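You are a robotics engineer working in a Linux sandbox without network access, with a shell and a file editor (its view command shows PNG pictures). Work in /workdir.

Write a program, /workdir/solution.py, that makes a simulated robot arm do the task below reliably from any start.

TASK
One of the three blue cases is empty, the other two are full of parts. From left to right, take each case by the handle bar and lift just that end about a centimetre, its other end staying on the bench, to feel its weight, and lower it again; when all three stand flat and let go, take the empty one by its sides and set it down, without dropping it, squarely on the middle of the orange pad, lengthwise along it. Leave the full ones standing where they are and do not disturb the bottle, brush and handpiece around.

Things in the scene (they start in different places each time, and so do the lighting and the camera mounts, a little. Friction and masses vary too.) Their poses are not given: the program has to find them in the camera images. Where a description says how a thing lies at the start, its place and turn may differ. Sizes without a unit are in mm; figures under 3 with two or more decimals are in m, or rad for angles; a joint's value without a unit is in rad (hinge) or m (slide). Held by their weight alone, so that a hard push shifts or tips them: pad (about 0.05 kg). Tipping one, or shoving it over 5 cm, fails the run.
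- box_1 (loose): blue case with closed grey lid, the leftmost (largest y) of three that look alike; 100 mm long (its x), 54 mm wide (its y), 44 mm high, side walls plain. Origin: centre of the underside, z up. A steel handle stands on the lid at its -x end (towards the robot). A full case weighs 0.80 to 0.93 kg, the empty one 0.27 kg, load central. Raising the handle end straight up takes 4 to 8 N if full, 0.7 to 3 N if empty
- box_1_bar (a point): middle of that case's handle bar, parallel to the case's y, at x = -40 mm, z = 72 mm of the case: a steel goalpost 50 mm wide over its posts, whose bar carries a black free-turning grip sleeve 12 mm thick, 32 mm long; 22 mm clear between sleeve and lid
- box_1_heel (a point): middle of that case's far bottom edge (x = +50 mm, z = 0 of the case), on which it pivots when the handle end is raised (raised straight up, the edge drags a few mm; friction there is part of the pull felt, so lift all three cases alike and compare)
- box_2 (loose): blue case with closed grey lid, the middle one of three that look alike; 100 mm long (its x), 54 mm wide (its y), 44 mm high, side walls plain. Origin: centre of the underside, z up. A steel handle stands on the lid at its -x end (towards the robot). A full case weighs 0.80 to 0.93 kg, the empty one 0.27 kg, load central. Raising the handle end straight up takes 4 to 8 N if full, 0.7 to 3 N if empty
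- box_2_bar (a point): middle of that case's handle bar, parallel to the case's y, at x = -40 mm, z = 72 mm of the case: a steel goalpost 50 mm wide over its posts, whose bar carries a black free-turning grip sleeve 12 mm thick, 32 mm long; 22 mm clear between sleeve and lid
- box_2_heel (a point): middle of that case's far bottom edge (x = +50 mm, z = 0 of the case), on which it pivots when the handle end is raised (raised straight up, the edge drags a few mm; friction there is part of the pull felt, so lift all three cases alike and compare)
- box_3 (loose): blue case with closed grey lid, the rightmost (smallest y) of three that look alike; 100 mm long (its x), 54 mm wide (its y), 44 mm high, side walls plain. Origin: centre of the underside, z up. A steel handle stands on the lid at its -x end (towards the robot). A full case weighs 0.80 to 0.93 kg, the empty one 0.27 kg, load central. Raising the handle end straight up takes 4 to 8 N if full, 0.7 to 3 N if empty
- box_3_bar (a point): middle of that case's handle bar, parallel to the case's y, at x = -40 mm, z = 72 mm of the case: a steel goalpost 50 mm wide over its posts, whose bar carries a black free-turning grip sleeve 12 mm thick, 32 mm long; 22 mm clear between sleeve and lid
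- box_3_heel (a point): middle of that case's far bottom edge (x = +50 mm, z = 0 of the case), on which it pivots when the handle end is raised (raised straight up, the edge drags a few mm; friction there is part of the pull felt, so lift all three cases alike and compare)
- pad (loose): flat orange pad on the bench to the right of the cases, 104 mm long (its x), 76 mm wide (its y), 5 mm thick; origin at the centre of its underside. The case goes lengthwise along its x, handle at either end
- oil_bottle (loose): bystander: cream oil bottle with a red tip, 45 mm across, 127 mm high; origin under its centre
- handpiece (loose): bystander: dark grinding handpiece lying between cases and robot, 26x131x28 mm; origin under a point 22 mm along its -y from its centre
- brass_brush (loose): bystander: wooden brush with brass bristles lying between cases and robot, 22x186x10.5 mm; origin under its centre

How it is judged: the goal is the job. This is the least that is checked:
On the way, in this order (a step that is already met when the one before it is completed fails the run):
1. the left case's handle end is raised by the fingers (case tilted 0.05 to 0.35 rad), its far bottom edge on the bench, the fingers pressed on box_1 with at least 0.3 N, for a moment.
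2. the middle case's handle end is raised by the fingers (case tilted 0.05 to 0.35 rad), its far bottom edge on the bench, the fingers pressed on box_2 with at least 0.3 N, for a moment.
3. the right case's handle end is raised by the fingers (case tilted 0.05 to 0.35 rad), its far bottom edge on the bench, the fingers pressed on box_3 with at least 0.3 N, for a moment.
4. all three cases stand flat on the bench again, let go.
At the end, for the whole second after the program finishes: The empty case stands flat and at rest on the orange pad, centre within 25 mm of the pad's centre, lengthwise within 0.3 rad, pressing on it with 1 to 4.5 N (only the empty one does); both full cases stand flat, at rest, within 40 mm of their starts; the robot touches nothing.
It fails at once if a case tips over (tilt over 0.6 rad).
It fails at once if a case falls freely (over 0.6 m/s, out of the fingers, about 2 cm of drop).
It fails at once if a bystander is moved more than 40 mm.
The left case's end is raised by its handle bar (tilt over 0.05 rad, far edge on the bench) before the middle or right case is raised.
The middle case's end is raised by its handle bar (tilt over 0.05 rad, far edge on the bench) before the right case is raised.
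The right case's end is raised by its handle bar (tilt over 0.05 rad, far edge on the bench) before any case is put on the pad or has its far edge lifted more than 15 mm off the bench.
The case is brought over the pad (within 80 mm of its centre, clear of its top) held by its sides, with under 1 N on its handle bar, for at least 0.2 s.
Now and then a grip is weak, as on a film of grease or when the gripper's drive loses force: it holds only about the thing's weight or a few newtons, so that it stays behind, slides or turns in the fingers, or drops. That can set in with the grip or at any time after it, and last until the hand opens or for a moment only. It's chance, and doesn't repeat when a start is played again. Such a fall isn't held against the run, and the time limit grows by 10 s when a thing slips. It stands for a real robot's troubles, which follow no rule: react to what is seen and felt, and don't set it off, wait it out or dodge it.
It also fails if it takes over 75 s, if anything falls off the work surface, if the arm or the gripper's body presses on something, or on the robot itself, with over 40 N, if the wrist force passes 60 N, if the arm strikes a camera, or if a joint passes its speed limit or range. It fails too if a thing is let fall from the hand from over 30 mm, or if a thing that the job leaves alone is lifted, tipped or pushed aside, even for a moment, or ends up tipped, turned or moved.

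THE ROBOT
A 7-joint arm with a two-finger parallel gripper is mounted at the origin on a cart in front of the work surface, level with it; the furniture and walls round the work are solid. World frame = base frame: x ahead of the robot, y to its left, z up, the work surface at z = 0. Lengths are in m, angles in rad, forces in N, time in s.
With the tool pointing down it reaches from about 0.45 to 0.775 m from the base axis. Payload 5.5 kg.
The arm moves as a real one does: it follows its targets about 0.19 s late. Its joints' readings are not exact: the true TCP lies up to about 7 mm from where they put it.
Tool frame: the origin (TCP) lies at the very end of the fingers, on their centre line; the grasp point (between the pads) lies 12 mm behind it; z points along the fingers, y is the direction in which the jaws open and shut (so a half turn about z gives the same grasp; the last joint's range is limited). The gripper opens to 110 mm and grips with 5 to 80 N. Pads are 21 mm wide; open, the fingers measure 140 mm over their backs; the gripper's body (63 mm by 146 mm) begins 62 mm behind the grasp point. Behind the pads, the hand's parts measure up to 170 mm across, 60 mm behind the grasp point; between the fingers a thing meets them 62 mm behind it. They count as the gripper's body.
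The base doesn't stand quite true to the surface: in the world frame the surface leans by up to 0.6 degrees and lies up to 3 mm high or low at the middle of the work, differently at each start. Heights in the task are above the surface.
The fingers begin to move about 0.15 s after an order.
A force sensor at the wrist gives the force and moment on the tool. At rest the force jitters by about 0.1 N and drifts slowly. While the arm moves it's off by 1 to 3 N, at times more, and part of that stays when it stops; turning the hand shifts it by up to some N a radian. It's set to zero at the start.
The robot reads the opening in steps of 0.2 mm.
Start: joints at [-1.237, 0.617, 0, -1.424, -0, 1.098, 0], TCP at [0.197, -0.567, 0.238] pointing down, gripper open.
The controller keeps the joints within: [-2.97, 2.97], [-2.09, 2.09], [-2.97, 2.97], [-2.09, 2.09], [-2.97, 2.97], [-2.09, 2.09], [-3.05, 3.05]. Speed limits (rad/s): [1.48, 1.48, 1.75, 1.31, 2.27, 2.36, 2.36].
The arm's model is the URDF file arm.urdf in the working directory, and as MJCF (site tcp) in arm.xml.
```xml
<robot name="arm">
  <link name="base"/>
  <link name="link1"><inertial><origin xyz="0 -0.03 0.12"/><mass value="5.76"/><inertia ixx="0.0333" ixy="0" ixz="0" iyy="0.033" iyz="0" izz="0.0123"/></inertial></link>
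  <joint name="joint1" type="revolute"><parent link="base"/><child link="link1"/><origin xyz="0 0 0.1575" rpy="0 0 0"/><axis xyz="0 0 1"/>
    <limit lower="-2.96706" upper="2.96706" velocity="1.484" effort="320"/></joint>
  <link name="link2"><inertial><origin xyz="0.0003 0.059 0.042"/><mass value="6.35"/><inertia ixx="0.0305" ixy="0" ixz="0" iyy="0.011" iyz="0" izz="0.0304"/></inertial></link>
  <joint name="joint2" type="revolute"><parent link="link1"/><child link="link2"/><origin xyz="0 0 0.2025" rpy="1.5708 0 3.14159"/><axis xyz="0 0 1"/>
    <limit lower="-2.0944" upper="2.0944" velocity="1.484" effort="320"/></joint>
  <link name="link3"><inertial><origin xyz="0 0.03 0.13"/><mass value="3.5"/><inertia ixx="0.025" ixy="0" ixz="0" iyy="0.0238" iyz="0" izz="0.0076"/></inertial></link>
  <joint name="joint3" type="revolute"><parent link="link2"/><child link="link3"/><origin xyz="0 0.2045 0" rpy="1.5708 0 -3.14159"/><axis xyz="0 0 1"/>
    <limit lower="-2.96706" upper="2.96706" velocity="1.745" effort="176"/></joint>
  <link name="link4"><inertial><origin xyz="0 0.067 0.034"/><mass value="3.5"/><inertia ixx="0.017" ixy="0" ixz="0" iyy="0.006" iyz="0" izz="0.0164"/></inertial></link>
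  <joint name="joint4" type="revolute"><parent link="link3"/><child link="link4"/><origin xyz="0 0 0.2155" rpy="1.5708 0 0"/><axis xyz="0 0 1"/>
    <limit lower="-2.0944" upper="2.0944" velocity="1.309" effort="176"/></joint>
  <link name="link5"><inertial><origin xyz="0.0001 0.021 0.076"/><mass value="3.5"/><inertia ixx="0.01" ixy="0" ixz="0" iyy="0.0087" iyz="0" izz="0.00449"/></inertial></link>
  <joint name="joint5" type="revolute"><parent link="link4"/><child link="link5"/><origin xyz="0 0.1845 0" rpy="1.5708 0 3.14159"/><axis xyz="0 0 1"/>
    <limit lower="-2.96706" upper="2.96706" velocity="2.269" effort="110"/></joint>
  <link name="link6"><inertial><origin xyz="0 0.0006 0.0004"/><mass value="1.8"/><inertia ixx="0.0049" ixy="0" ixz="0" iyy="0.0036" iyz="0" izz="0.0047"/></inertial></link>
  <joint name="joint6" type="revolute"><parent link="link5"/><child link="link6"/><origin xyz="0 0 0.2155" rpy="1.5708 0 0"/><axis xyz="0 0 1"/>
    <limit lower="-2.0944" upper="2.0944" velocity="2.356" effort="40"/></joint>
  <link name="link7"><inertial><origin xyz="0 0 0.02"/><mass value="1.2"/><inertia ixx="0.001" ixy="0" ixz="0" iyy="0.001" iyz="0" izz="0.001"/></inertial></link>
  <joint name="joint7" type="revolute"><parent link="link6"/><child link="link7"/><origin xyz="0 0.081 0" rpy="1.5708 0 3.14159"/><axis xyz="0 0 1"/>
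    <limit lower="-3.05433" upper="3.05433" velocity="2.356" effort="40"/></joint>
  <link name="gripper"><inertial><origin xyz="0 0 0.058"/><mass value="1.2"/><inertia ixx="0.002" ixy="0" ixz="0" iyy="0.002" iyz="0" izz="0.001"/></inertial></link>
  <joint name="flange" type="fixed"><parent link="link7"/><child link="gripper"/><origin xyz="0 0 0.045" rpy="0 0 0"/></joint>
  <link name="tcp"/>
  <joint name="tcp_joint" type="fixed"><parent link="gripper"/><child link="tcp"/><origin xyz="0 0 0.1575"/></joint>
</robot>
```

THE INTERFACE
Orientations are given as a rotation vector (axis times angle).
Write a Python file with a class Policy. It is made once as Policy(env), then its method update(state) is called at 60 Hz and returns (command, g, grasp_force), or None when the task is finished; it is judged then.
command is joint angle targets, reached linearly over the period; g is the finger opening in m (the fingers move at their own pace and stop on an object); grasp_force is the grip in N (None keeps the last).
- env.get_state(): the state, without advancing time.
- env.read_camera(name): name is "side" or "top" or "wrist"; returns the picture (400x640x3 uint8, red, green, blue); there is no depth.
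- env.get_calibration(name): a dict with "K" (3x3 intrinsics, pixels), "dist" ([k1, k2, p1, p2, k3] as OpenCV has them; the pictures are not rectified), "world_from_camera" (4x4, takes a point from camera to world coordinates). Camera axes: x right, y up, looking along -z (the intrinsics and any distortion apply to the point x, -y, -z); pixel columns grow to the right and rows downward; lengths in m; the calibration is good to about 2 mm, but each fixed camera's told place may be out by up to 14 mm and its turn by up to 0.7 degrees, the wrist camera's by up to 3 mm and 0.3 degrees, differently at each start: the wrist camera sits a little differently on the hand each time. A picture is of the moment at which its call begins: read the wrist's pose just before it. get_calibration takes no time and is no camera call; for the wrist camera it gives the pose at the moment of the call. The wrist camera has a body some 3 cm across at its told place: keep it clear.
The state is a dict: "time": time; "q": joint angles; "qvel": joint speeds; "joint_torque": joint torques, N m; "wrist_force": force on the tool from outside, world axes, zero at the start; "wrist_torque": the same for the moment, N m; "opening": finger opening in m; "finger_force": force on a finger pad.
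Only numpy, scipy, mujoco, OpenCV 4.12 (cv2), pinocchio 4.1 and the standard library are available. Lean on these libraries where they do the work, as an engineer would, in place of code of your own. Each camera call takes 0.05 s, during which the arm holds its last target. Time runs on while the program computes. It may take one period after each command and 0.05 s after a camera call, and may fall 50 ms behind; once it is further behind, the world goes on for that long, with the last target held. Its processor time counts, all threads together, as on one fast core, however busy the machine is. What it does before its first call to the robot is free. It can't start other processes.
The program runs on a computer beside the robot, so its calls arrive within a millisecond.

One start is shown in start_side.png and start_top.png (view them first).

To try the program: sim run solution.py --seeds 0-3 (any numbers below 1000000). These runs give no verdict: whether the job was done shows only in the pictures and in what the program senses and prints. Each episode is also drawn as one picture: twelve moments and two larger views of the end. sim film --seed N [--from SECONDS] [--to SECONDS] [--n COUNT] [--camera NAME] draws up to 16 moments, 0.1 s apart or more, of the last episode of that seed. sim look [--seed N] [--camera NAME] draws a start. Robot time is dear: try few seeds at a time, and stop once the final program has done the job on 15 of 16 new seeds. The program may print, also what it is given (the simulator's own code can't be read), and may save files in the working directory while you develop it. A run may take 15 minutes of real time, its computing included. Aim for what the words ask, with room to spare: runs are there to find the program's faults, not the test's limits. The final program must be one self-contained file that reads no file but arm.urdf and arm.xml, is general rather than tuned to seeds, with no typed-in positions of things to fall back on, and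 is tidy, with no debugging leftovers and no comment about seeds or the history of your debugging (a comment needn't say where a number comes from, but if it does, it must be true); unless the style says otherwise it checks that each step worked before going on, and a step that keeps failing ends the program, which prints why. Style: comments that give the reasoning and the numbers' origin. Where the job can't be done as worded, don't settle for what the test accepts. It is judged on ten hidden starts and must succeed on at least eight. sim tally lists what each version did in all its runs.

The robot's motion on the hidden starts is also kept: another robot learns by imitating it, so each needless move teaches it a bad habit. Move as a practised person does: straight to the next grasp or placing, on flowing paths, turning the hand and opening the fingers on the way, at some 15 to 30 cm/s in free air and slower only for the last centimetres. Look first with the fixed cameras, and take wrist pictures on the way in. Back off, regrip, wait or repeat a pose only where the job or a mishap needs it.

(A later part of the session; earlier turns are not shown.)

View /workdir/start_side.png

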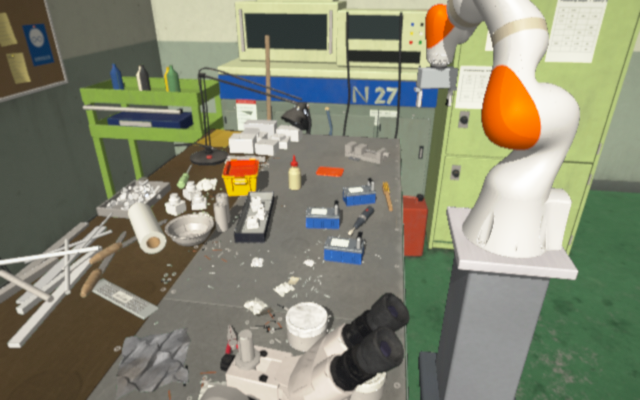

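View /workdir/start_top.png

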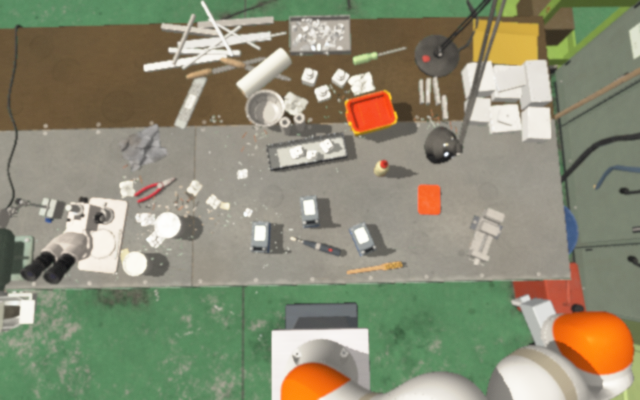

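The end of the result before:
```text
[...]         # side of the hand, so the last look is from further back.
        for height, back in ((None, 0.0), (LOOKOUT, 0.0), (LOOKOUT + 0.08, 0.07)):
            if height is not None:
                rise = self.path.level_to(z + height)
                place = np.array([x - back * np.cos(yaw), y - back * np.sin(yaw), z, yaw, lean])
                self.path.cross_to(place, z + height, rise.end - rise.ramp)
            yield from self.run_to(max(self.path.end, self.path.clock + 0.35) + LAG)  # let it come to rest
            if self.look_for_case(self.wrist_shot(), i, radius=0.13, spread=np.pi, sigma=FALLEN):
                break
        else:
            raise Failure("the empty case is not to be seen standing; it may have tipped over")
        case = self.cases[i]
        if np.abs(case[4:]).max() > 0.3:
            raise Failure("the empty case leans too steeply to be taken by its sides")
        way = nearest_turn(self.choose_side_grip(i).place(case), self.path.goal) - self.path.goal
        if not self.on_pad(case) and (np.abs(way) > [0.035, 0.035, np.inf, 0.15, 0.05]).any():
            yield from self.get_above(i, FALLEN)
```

```bash
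cd /workdir && sed -n 1,420p solution.py
```

```bash
cd /workdir && sed -n 421,800p solution.py
```

```bash
cd /workdir && sed -n 801,1200p solution.py; ls; sim tally | tail -30
```

```text
"""Weigh three cases by their handle bars, then put the empty one on the orange pad.

The fixed cameras give a rough map; wrist pictures taken on the way in refine each target.
Each handle is raised along the arc about the case's heel, so that nothing is dragged, and
the cases are compared by the moment about that heel. Every grip is watched by camera and
force, since any of them may be weak.

Units are m, rad, N and s. A thing's pose is (x, y, z, yaw, pitch, roll). The hand's place is
(x, y, z, yaw, lean): its TCP, the bearing of its camera side, and how far it leans to that side
from pointing straight down.
"""
import itertools
from collections import deque
from typing import NamedTuple

import cv2
import mujoco
import numpy as np
from scipy.ndimage import gaussian_filter1d
from scipy.optimize import least_squares
from scipy.spatial.transform import Rotation

cv2.setNumThreads(1)  # processor time counts over all threads

# Sizes from the task description, in each thing's own frame.
CASE = np.array([0.100, 0.054, 0.044])
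BAR = np.array([-0.040, 0.0, 0.072])
HEEL = np.array([0.050, 0.0, 0.0])
SLEEVE_RADIUS = 0.006
PAD = np.array([0.104, 0.076, 0.005])
BOTTLE_RADIUS, BOTTLE_HEIGHT = 0.0225, 0.127
FINGER_HALF_WIDTH, FINGER_THICKNESS = 0.0105, 0.015
GRASP_DEPTH = 0.012  # TCP to grasp point
PALM_DEPTH = 0.072  # TCP to the nearest parts of the gripper's body
PALM_HALF = np.array([0.0315, 0.085])

# Measured in wrist pictures: the white label on each lid, the black finger pads, and the
# rounding of the orange pad's edges.
LABEL_CENTRE = np.array([0.012, 0.0, 0.044])
LABEL_HALF = np.array([0.023, 0.016])
FINGER_PAD_LENGTH, FINGER_PAD_THICKNESS = 0.026, 0.003
PAD_EDGE_RADIUS = 0.0025
# Measured in the fixed cameras' pictures: the head of the desk lamp that hangs over the bench.
LAMP_RADIUS = 0.055

X, Y, Z = np.eye(3)


class Failure(Exception):
    """A step could not be done; the message says why."""


def wrap(angle):
    return (angle + np.pi) % (2 * np.pi) - np.pi


def frame(pose):
    """4x4 transform of a pose. A positive pitch raises a case's handle end."""
    T = np.eye(4)
    T[:3, :3] = Rotation.from_euler("ZYX", pose[3:]).as_matrix()
    T[:3, 3] = pose[:3]
    return T


def pose_of(T):
    return np.r_[T[:3, 3], Rotation.from_matrix(T[:3, :3]).as_euler("ZYX")]


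def apply(T, points):
    return points @ T[:3, :3].T + T[:3, 3]


def corners(low, high):
    return np.array([[x, y, z] for x in (low[0], high[0]) for y in (low[1], high[1])
                     for z in (low[2], high[2])])


# ------------------------------------------------------------------------------ vision

CHANNELS = {"grey": (1 / 3, 1 / 3, 1 / 3), "blue": (-1, 0, 1), "orange": (1, -1, 0)}  # mixes of R, G, B


class Shot:
    """A picture with its camera geometry; blur is the scale, in pixels, at which to seek edges."""

    def __init__(self, rgb, calibration, blur=1.0):
        self.rgb, self.blur = rgb.astype(np.float32), blur
        self.K, self.dist = calibration["K"], calibration["dist"]
        self.T = calibration["world_from_camera"] @ np.diag([1.0, -1, -1, 1])  # OpenCV's axes
        self.hidden = np.zeros(rgb.shape[:2], np.uint8)
        self.channels = {name: cv2.transform(self.rgb, np.float32([mix])) for name, mix in CHANNELS.items()}

    @property
    def eye(self):
        return self.T[:3, 3]

    def project(self, points):
        local = (np.atleast_2d(points) - self.eye) @ self.T[:3, :3]
        return cv2.projectPoints(local, np.zeros(3), np.zeros(3), self.K, self.dist)[0][:, 0]

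    def on_plane(self, pixels, z):
        """Where the pixels' rays meet the level plane at height z."""
        flat = cv2.undistortPoints(np.float64(pixels).reshape(-1, 1, 2), self.K, self.dist)[:, 0]
        rays = np.c_[flat, np.ones(len(flat))] @ self.T[:3, :3].T
        return self.eye + rays * ((z - self.eye[2]) / rays[:, 2:])

    def plan_view(self, image, origin, step, size):
        """The image laid on the level plane through origin; columns run along x, rows along y."""
        homography = self.T[:3, :3].T @ np.c_[step * X, step * Y, origin - self.eye]
        maps = cv2.initUndistortRectifyMap(self.K, self.dist, np.linalg.inv(homography), np.eye(3),
                                           tuple(int(n) for n in size), cv2.CV_32FC1)
        return cv2.remap(image, *maps, cv2.INTER_LINEAR, borderMode=cv2.BORDER_REPLICATE)

    def hide(self, points):
        """Mark what the convex body spanned by the points covers, so no edge is sought there."""
        cv2.fillConvexPoly(self.hidden, cv2.convexHull(np.int32(self.project(points))), 1)

    def sees(self, pixels, border=0):
        limit = np.array(self.hidden.shape[::-1]) - 1
        column, row = np.clip(np.int32(pixels), 0, limit).T
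        inside = ((pixels >= border) & (pixels <= limit - border)).all(axis=1)
        return inside & (self.hidden[row, column] == 0)


class Edge:
    """Points along a straight model edge, with the side on which a channel is brighter."""

    def __init__(self, start, end, brighter, channel, count):
        self.points = np.linspace(start, end, count)
        self.along = np.tile((end - start) / np.linalg.norm(end - start), (count, 1))
        self.brighter = np.tile(brighter, (count, 1))
        self.mix = np.tile(CHANNELS[channel], (count, 1))


def rectangle_sides(half):
    """(outward direction, midpoint, half-length vector) of each side of a level rectangle."""
    return [(sign * out, sign * out * half[i], along * half[1 - i])
            for i, (out, along) in enumerate([(X, Y), (Y, X)]) for sign in (1, -1)]


def case_edges(eye):
    """The case's edges seen from eye (case frame). The lid's rim is left out: it is bench grey."""
    edges = [Edge(LABEL_CENTRE + mid - 0.88 * run, LABEL_CENTRE + mid + 0.88 * run, -out, "grey", 14)
             for out, mid, run in rectangle_sides(LABEL_HALF)]
    flank = np.cross(Y, BAR - eye)
    flank /= np.linalg.norm(flank)
    for out in (flank, -flank):  # the sleeve's outline, short of its collars
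        mid = BAR + SLEEVE_RADIUS * out
        edges.append(Edge(mid - 0.010 * Y, mid + 0.010 * Y, out, "grey", 8))
    for out, mid, run in rectangle_sides(CASE / 2):
        if (eye - mid) @ out > 0.12 * eye[2]:  # enough of this blue wall shows to find its foot
            edges.append(Edge(mid - 0.9 * run, mid + 0.9 * run, Z, "blue", 16))
    return edges


def pad_edges(eye):
    """The pad's outline from eye (pad frame), short of its round corners.

    On each side the line of sight grazes a rounded edge: the lower if that side faces the eye.
    """
    edges = []
    for out, mid, run in rectangle_sides(PAD / 2):
        height = PAD_EDGE_RADIUS if (eye - mid) @ out > 0 else PAD[2] - PAD_EDGE_RADIUS
        axis = mid - PAD_EDGE_RADIUS * out + height * Z
        normal = np.cross(run, axis - eye)
        mid = axis + PAD_EDGE_RADIUS * np.sign(normal @ out) * normal / np.linalg.norm(normal)
        edges.append(Edge(mid - 0.7 * run, mid + 0.7 * run, -out, "orange", 16))
    return edges


def finger_edges(opening):
    """Outline of the open fingers' black pads, in the tool frame (the camera is on its -x side)."""
    edges = []
    for out in (Y, -Y):
        near, far = (out * opening / 2 + side * FINGER_HALF_WIDTH * X for side in (-1, 1))
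        back = near + out * FINGER_PAD_THICKNESS
        edges += [Edge(near + 0.002 * X, far - 0.002 * X, Z, "grey", 12),
                  Edge(far - 0.003 * Z, far - (FINGER_PAD_LENGTH - 0.003) * Z, X, "grey", 12),
                  Edge(back - 0.003 * Z, back - (FINGER_PAD_LENGTH - 0.003) * Z, out, "grey", 12)]
    return edges


def snap(shot, points, along, brighter, mix, reach):
    """Search across each projected edge point, within reach pixels, for a step of the right sign.

    Steps count relative to the local brightness, so they weigh alike in light and in shadow.
    Returns the pixels found, the edge normals there, and which points were visible and found.
    """
    pixels = shot.project(points)
    normal = (shot.project(points + 1e-3 * along) - pixels) @ [[0, 1], [-1, 0]]
    normal /= np.linalg.norm(normal, axis=1, keepdims=True)
    normal *= np.sign(((shot.project(points + 1e-3 * brighter) - pixels) * normal).sum(1))[:, None]
    rim = int(3 * shot.blur)  # extra samples for the filter
    offsets = np.arange(-reach - 1, reach + 2)
    span = np.arange(offsets[0] - rim, offsets[-1] + rim + 1)
    colours = cv2.remap(shot.rgb, np.float32(pixels[:, None] + span[:, None] * normal[:, None]), None,
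                        cv2.INTER_LINEAR, borderMode=cv2.BORDER_REPLICATE)

    def filtered(profiles, order):
        return gaussian_filter1d(profiles, shot.blur, order=order)[:, rim:-rim]

    # Blur mixes light, not pixel values, so a step is placed on their squares (gamma of about 2).
    slope = filtered((colours ** 2 * mix[:, None]).sum(axis=2), 1)
    step = 2.5 * shot.blur * filtered((colours * mix[:, None]).sum(axis=2), 1)
    contrast = np.minimum(step / (filtered(colours.mean(axis=2), 0) + 8), 0.5)
    peak = (slope[:, 1:-1] >= slope[:, :-2]) & (slope[:, 1:-1] > slope[:, 2:])
    merit = peak * contrast[:, 1:-1]
    rows, best = np.arange(len(points)), np.argmax(merit * np.exp(-0.5 * (offsets[1:-1] / reach) ** 2), axis=1)
    before, at, after = (slope[rows, best + k] for k in range(3))
    shift = offsets[best + 1] + 0.5 * (after - before) / np.maximum(2 * at - before - after, 1e-3)
    visible = shot.sees(pixels, border=reach + 2)
    return pixels + shift[:, None] * normal, normal, visible, visible & (merit[rows, best] > 0.15)


def fit_edges(shot, edges_from, guess, sigma, reaches=(8, 4, 3), base=np.eye(4)):
    """Fit a pose (given in the frame base) to a picture; sigma is how far guess may be out.

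    Returns the pose and the share of the visible edge points that agree with it to a pixel.
    """
    change = np.zeros(6)  # in units of sigma
    for reach in reaches:
        T = base @ frame(guess + change * sigma)
        edges = edges_from(apply(np.linalg.inv(T), shot.eye))
        points, along, brighter, mix = (np.concatenate([getattr(edge, name) for edge in edges])
                                            for name in ("points", "along", "brighter", "mix"))
        pixels, normal, visible, found = snap(shot, apply(T, points), along @ T[:3, :3].T,
                                              brighter @ T[:3, :3].T, mix, reach)
        if found.sum() < 20:
            return guess, 0.0

        def misfit(change):
            seen = shot.project(apply(base @ frame(guess + change * sigma), points[found]))
            return ((seen - pixels[found]) * normal[found]).sum(1)

        def residuals(change):
            # A Cauchy loss on the edge points only: shadows and crumbs make false edges.
            error, scale = misfit(change), reach / 5
            return np.r_[np.sign(error) * scale * np.sqrt(np.log1p((error / scale) ** 2)), change]

        change = least_squares(residuals, change, method="lm", ftol=1e-3, max_nfev=60).x
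    return guess + change * sigma, (np.abs(misfit(change)) < 1).sum() / visible.sum()


class PlanGrid:
    """Log brightness on a level grid about centre, to test a pattern at all its points at once.

    A contrast in log brightness is the same in light and in shadow.
    """

    def __init__(self, shot, centre, half, step):
        self.step, self.border = step, int(0.08 / step)
        self.count = np.int32(2 * np.asarray(half) / step) + 1
        self.corner = centre - np.r_[half, 0]
        image = np.where(shot.hidden, np.nan, np.log(8 + shot.channels["grey"]))
        self.view = shot.plan_view(image, self.corner - self.border * step * (X + Y), step,
                                   self.count + 2 * self.border)

    def contrast(self, pairs, enough):
        """From -1 to 1: how well the (brighter, darker) pairs of offsets hold at each grid point.

        A pair hidden by the hand counts mildly in favour, so as not to push a match off its place.
        """
        total = 0
        for pair in np.int32(np.round(pairs / self.step)) + self.border:
            bright, dark = (self.view[j:j + self.count[1], i:i + self.count[0]] for i, j, _ in pair)
            mark = np.tanh((bright - dark) / enough)
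            total = total + np.where(np.isnan(mark), 0.28, mark)
        return total / len(pairs)

    def point(self, i, j):
        return self.corner + self.step * np.array([i, j, 0])


def search_cases(shot, centre, half, yaws, step, gap, label_contrast):
    """Score upright case poses within half (x, y) of centre; yield (score, pose), best first.

    The score, 1 at most, asks for a label brighter than the lid on all four sides (sampled gap
    either side of its rim) and for a sleeve darker than the lid.
    """
    lid, bar = (PlanGrid(shot, centre + z * Z, half, step) for z in (CASE[2], BAR[2]))
    tests = [(lid, [(LABEL_CENTRE + mid + t * run - gap * out, LABEL_CENTRE + mid + t * run + gap * out)
                    for t in (-0.65, 0, 0.65)], label_contrast)
             for out, mid, run in rectangle_sides(LABEL_HALF)]
    tests.append((bar, [(BAR + t * Y + 0.014 * X, BAR + t * Y) for t in (-0.009, 0, 0.009)], 0.8))
    marks = np.array([[grid.contrast(apply(frame([0, 0, 0, yaw, 0, 0]), np.array(pairs)), enough)
                       for grid, pairs, enough in tests] for yaw in yaws])
    scores = (marks.mean(axis=1) + marks.min(axis=1) + marks[:, -1]) / 3
    score, turn = scores.max(axis=0), scores.argmax(axis=0)
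    while score.max() > 0.3:
        _, best, _, (i, j) = cv2.minMaxLoc(score)
        yield best, np.r_[lid.point(i, j) - CASE[2] * Z, yaws[turn[j, i]], 0, 0]
        cv2.circle(score, (i, j), int(0.07 / step), 0, -1)  # no other case can be this near


def blobs(mask):
    return [c[:, 0] for c in cv2.findContours(np.uint8(mask), cv2.RETR_EXTERNAL, cv2.CHAIN_APPROX_NONE)[0]]


def find_cases(top, side):
    """The three cases, left to right: lid patterns from above, backed by blue in the side view."""
    rated = []
    # The search covers all that the arm reaches ahead of it, with handles towards the robot.
    for score, pose in search_cases(top, np.array([0.58, 0, 0]), (0.22, 0.55), np.linspace(-1, 1, 21),
                                    step=0.003, gap=0.0045, label_contrast=0.15):
        # The box is widened as the cameras disagree. Haze can pale the blue, so it has no veto.
        box = corners(CASE * [-0.5, -0.5, 0] - 0.012, CASE * [0.5, 0.5, 1] + 0.012)
        region = np.zeros_like(side.hidden)
        cv2.fillConvexPoly(region, cv2.convexHull(np.int32(side.project(apply(frame(pose), box)))), 1)
        if region.any():
            low, high = np.percentile(side.channels["blue"][region > 0], [30, 93])
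            score += 0.2 * min((high - low) / 30, 1)
        rated.append((score, pose))
    cases = [pose for score, pose in sorted(rated, key=lambda entry: -entry[0])[:3] if score > 0.55]
    if len(cases) < 3:
        raise Failure(f"the fixed cameras show only {len(cases)} of the three cases")
    return sorted(cases, key=lambda pose: -pose[1])


def orange_patches(shot):
    """Outlines of what is orange and thicker than the brush's handle."""
    orange = np.uint8(shot.channels["orange"] > 0.45 * shot.channels["grey"] + 5)
    return blobs(cv2.morphologyEx(orange, cv2.MORPH_OPEN, np.ones((5, 5), np.uint8)))


def find_pad(shot):
    """The orange patch within reach that has the pad's size (a bin is orange too), or None."""
    best, least = None, 0.03
    for outline in orange_patches(shot):
        centre, size, angle = cv2.minAreaRect(np.float32(shot.on_plane(outline, PAD[2])[:, :2]))
        error = np.abs(np.sort(size)[::-1] - PAD[:2]).sum()
        if error < least and centre[0] > 0.25 and np.hypot(*centre) < 0.85:
            yaw = np.radians(angle) + (np.pi / 2 if size[1] > size[0] else 0)
            best, least = np.r_[centre, 0, wrap(2 * yaw) / 2, 0, 0], error
    return best


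def find_bottle(top, side):
    """The bottle's foot, or None: a small red spot that is red above cream in the side view."""
    red, green, blue = cv2.split(side.rgb)
    slack = np.ones((25, 25), np.uint8)  # pixels by which the fixed cameras may disagree
    cap = cv2.dilate(np.uint8((red > 1.6 * green) & (red > 50)), slack)
    cream = (green > 1.12 * blue) & (green < 2 * blue) & (np.abs(red - green) < 0.15 * green)
    cream = cv2.dilate(cv2.blur(np.float32(cream), (7, 13)), slack)
    red, green, _ = cv2.split(top.rgb)
    best, most = None, 0.5
    for outline in blobs((red > 1.5 * green) & (red > 50)):
        point = top.on_plane(outline.mean(axis=0), 0.85 * BOTTLE_HEIGHT)[0]
        pixels = side.project([point, point * [1, 1, 0.4]])
        if 8 <= len(outline) <= 50 and point[0] > 0.35 and np.hypot(*point[:2]) < 0.9 and side.sees(pixels).all():
            (cap_column, cap_row), (column, row) = np.int32(pixels)
            if cap[cap_row, cap_column] and cream[row, column] > most:
                best, most = point * [1, 1, 0], cream[row, column]
    return best


def find_lamp(top, side, pad):
    """Centre of the lamp head if it hangs near the pad, else None.

    From above it is a disc darker than its surroundings nearly all round, which no shadow is.
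    Its height is where that line of sight is darkest in the side view.
    """
    grid = PlanGrid(top, pad[:3] + 0.12 * X + 0.2 * Z, (0.16, 0.22), 0.004)  # over and beyond the pad
    spokes = [LAMP_RADIUS * np.array([np.cos(a), np.sin(a), 0]) for a in np.arange(16) * np.pi / 8]
    score = grid.contrast(np.array([(1.25 * spoke, 0.75 * spoke) for spoke in spokes]), 0.3)
    _, best, _, cell = cv2.minMaxLoc(score)
    if best < 0.65:
        return None
    pixel = top.project(grid.point(*cell))
    sight = np.array([top.on_plane(pixel, z)[0] for z in np.arange(0.10, 0.35, 0.005)])
    # Both cameras see the pad close by, which tells by how many pixels they disagree.
    misses = [outline.mean(axis=0) - side.project(pad[:3] + PAD[2] * Z)[0] for outline in orange_patches(side)]
    miss = min([miss for miss in misses if np.linalg.norm(miss) < 16], key=np.linalg.norm, default=0)
    brightness = cv2.remap(cv2.blur(side.rgb.max(axis=2), (19, 19)), np.float32(side.project(sight) + miss)[None],
                           None, cv2.INTER_LINEAR, borderMode=cv2.BORDER_REPLICATE)
    return sight[brightness.argmin()]


# ------------------------------------------------------------------------------ motion

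PERIOD = 1 / 60
# Fitted to recorded moves: 0.095 s of the arm's 0.19 s lag is a first-order lag. Leading the
# target by that much velocity cancels it, so the arm comes to rest without a long tail.
LEAD, LAG = 0.095, 0.09
SPEED, ACCELERATION = 0.27, 1.2  # of the TCP in free air
TURN_SPEED = 1.7  # of joint 7
JOINT_SPEED_LIMITS = np.array([1.48, 1.48, 1.75, 1.31, 2.27, 2.36, 2.36])
NEAREST_REACH = 0.47  # paths stay this far from the base axis; the arm's reach ends near 0.45
TOOL_FROM_HAND = np.diag([-1.0, 1, -1, 1])  # the hand frame has x towards the camera and z up


def place_at(point, yaw, lean=0.0):
    """The hand's place that has its grasp point at point."""
    return np.r_[apply(frame([*point, yaw, lean, 0]), -GRASP_DEPTH * Z), yaw, lean]


def wrist_turn(place):
    """Joint 7's angle with the hand down and the elbow upright: the yaw joint 1 does not give."""
    return np.arctan2(place[1], place[0]) - place[3]


def within_reach(place):
    """By arm.xml, the wrist's centre lies 283.5 mm behind the TCP and gets at most 820 mm from the
    shoulder; the last 30 mm are left alone, as the elbow races there."""
    return np.linalg.norm(apply(frame(np.r_[place, 0]), 0.2835 * Z) - 0.36 * Z) < 0.79


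def nearest_turn(place, reference):
    """place with whole turns added to its yaw: within the wrist's range, and nearest reference."""
    options = [place + [0, 0, 0, k * 2 * np.pi, 0] for k in range(-2, 3)]
    return min((option for option in options if abs(wrist_turn(option)) < 3.25),
               key=lambda option: abs(option[3] - reference[3]))


class Arm:
    """Kinematics from arm.xml, and the joint targets last sent."""

    SOLVED = [0, 1, 3, 4, 5, 6]  # joint 3, the elbow's swivel, is chosen apart

    def __init__(self, q):
        self.model = mujoco.MjModel.from_xml_path("arm.xml")
```

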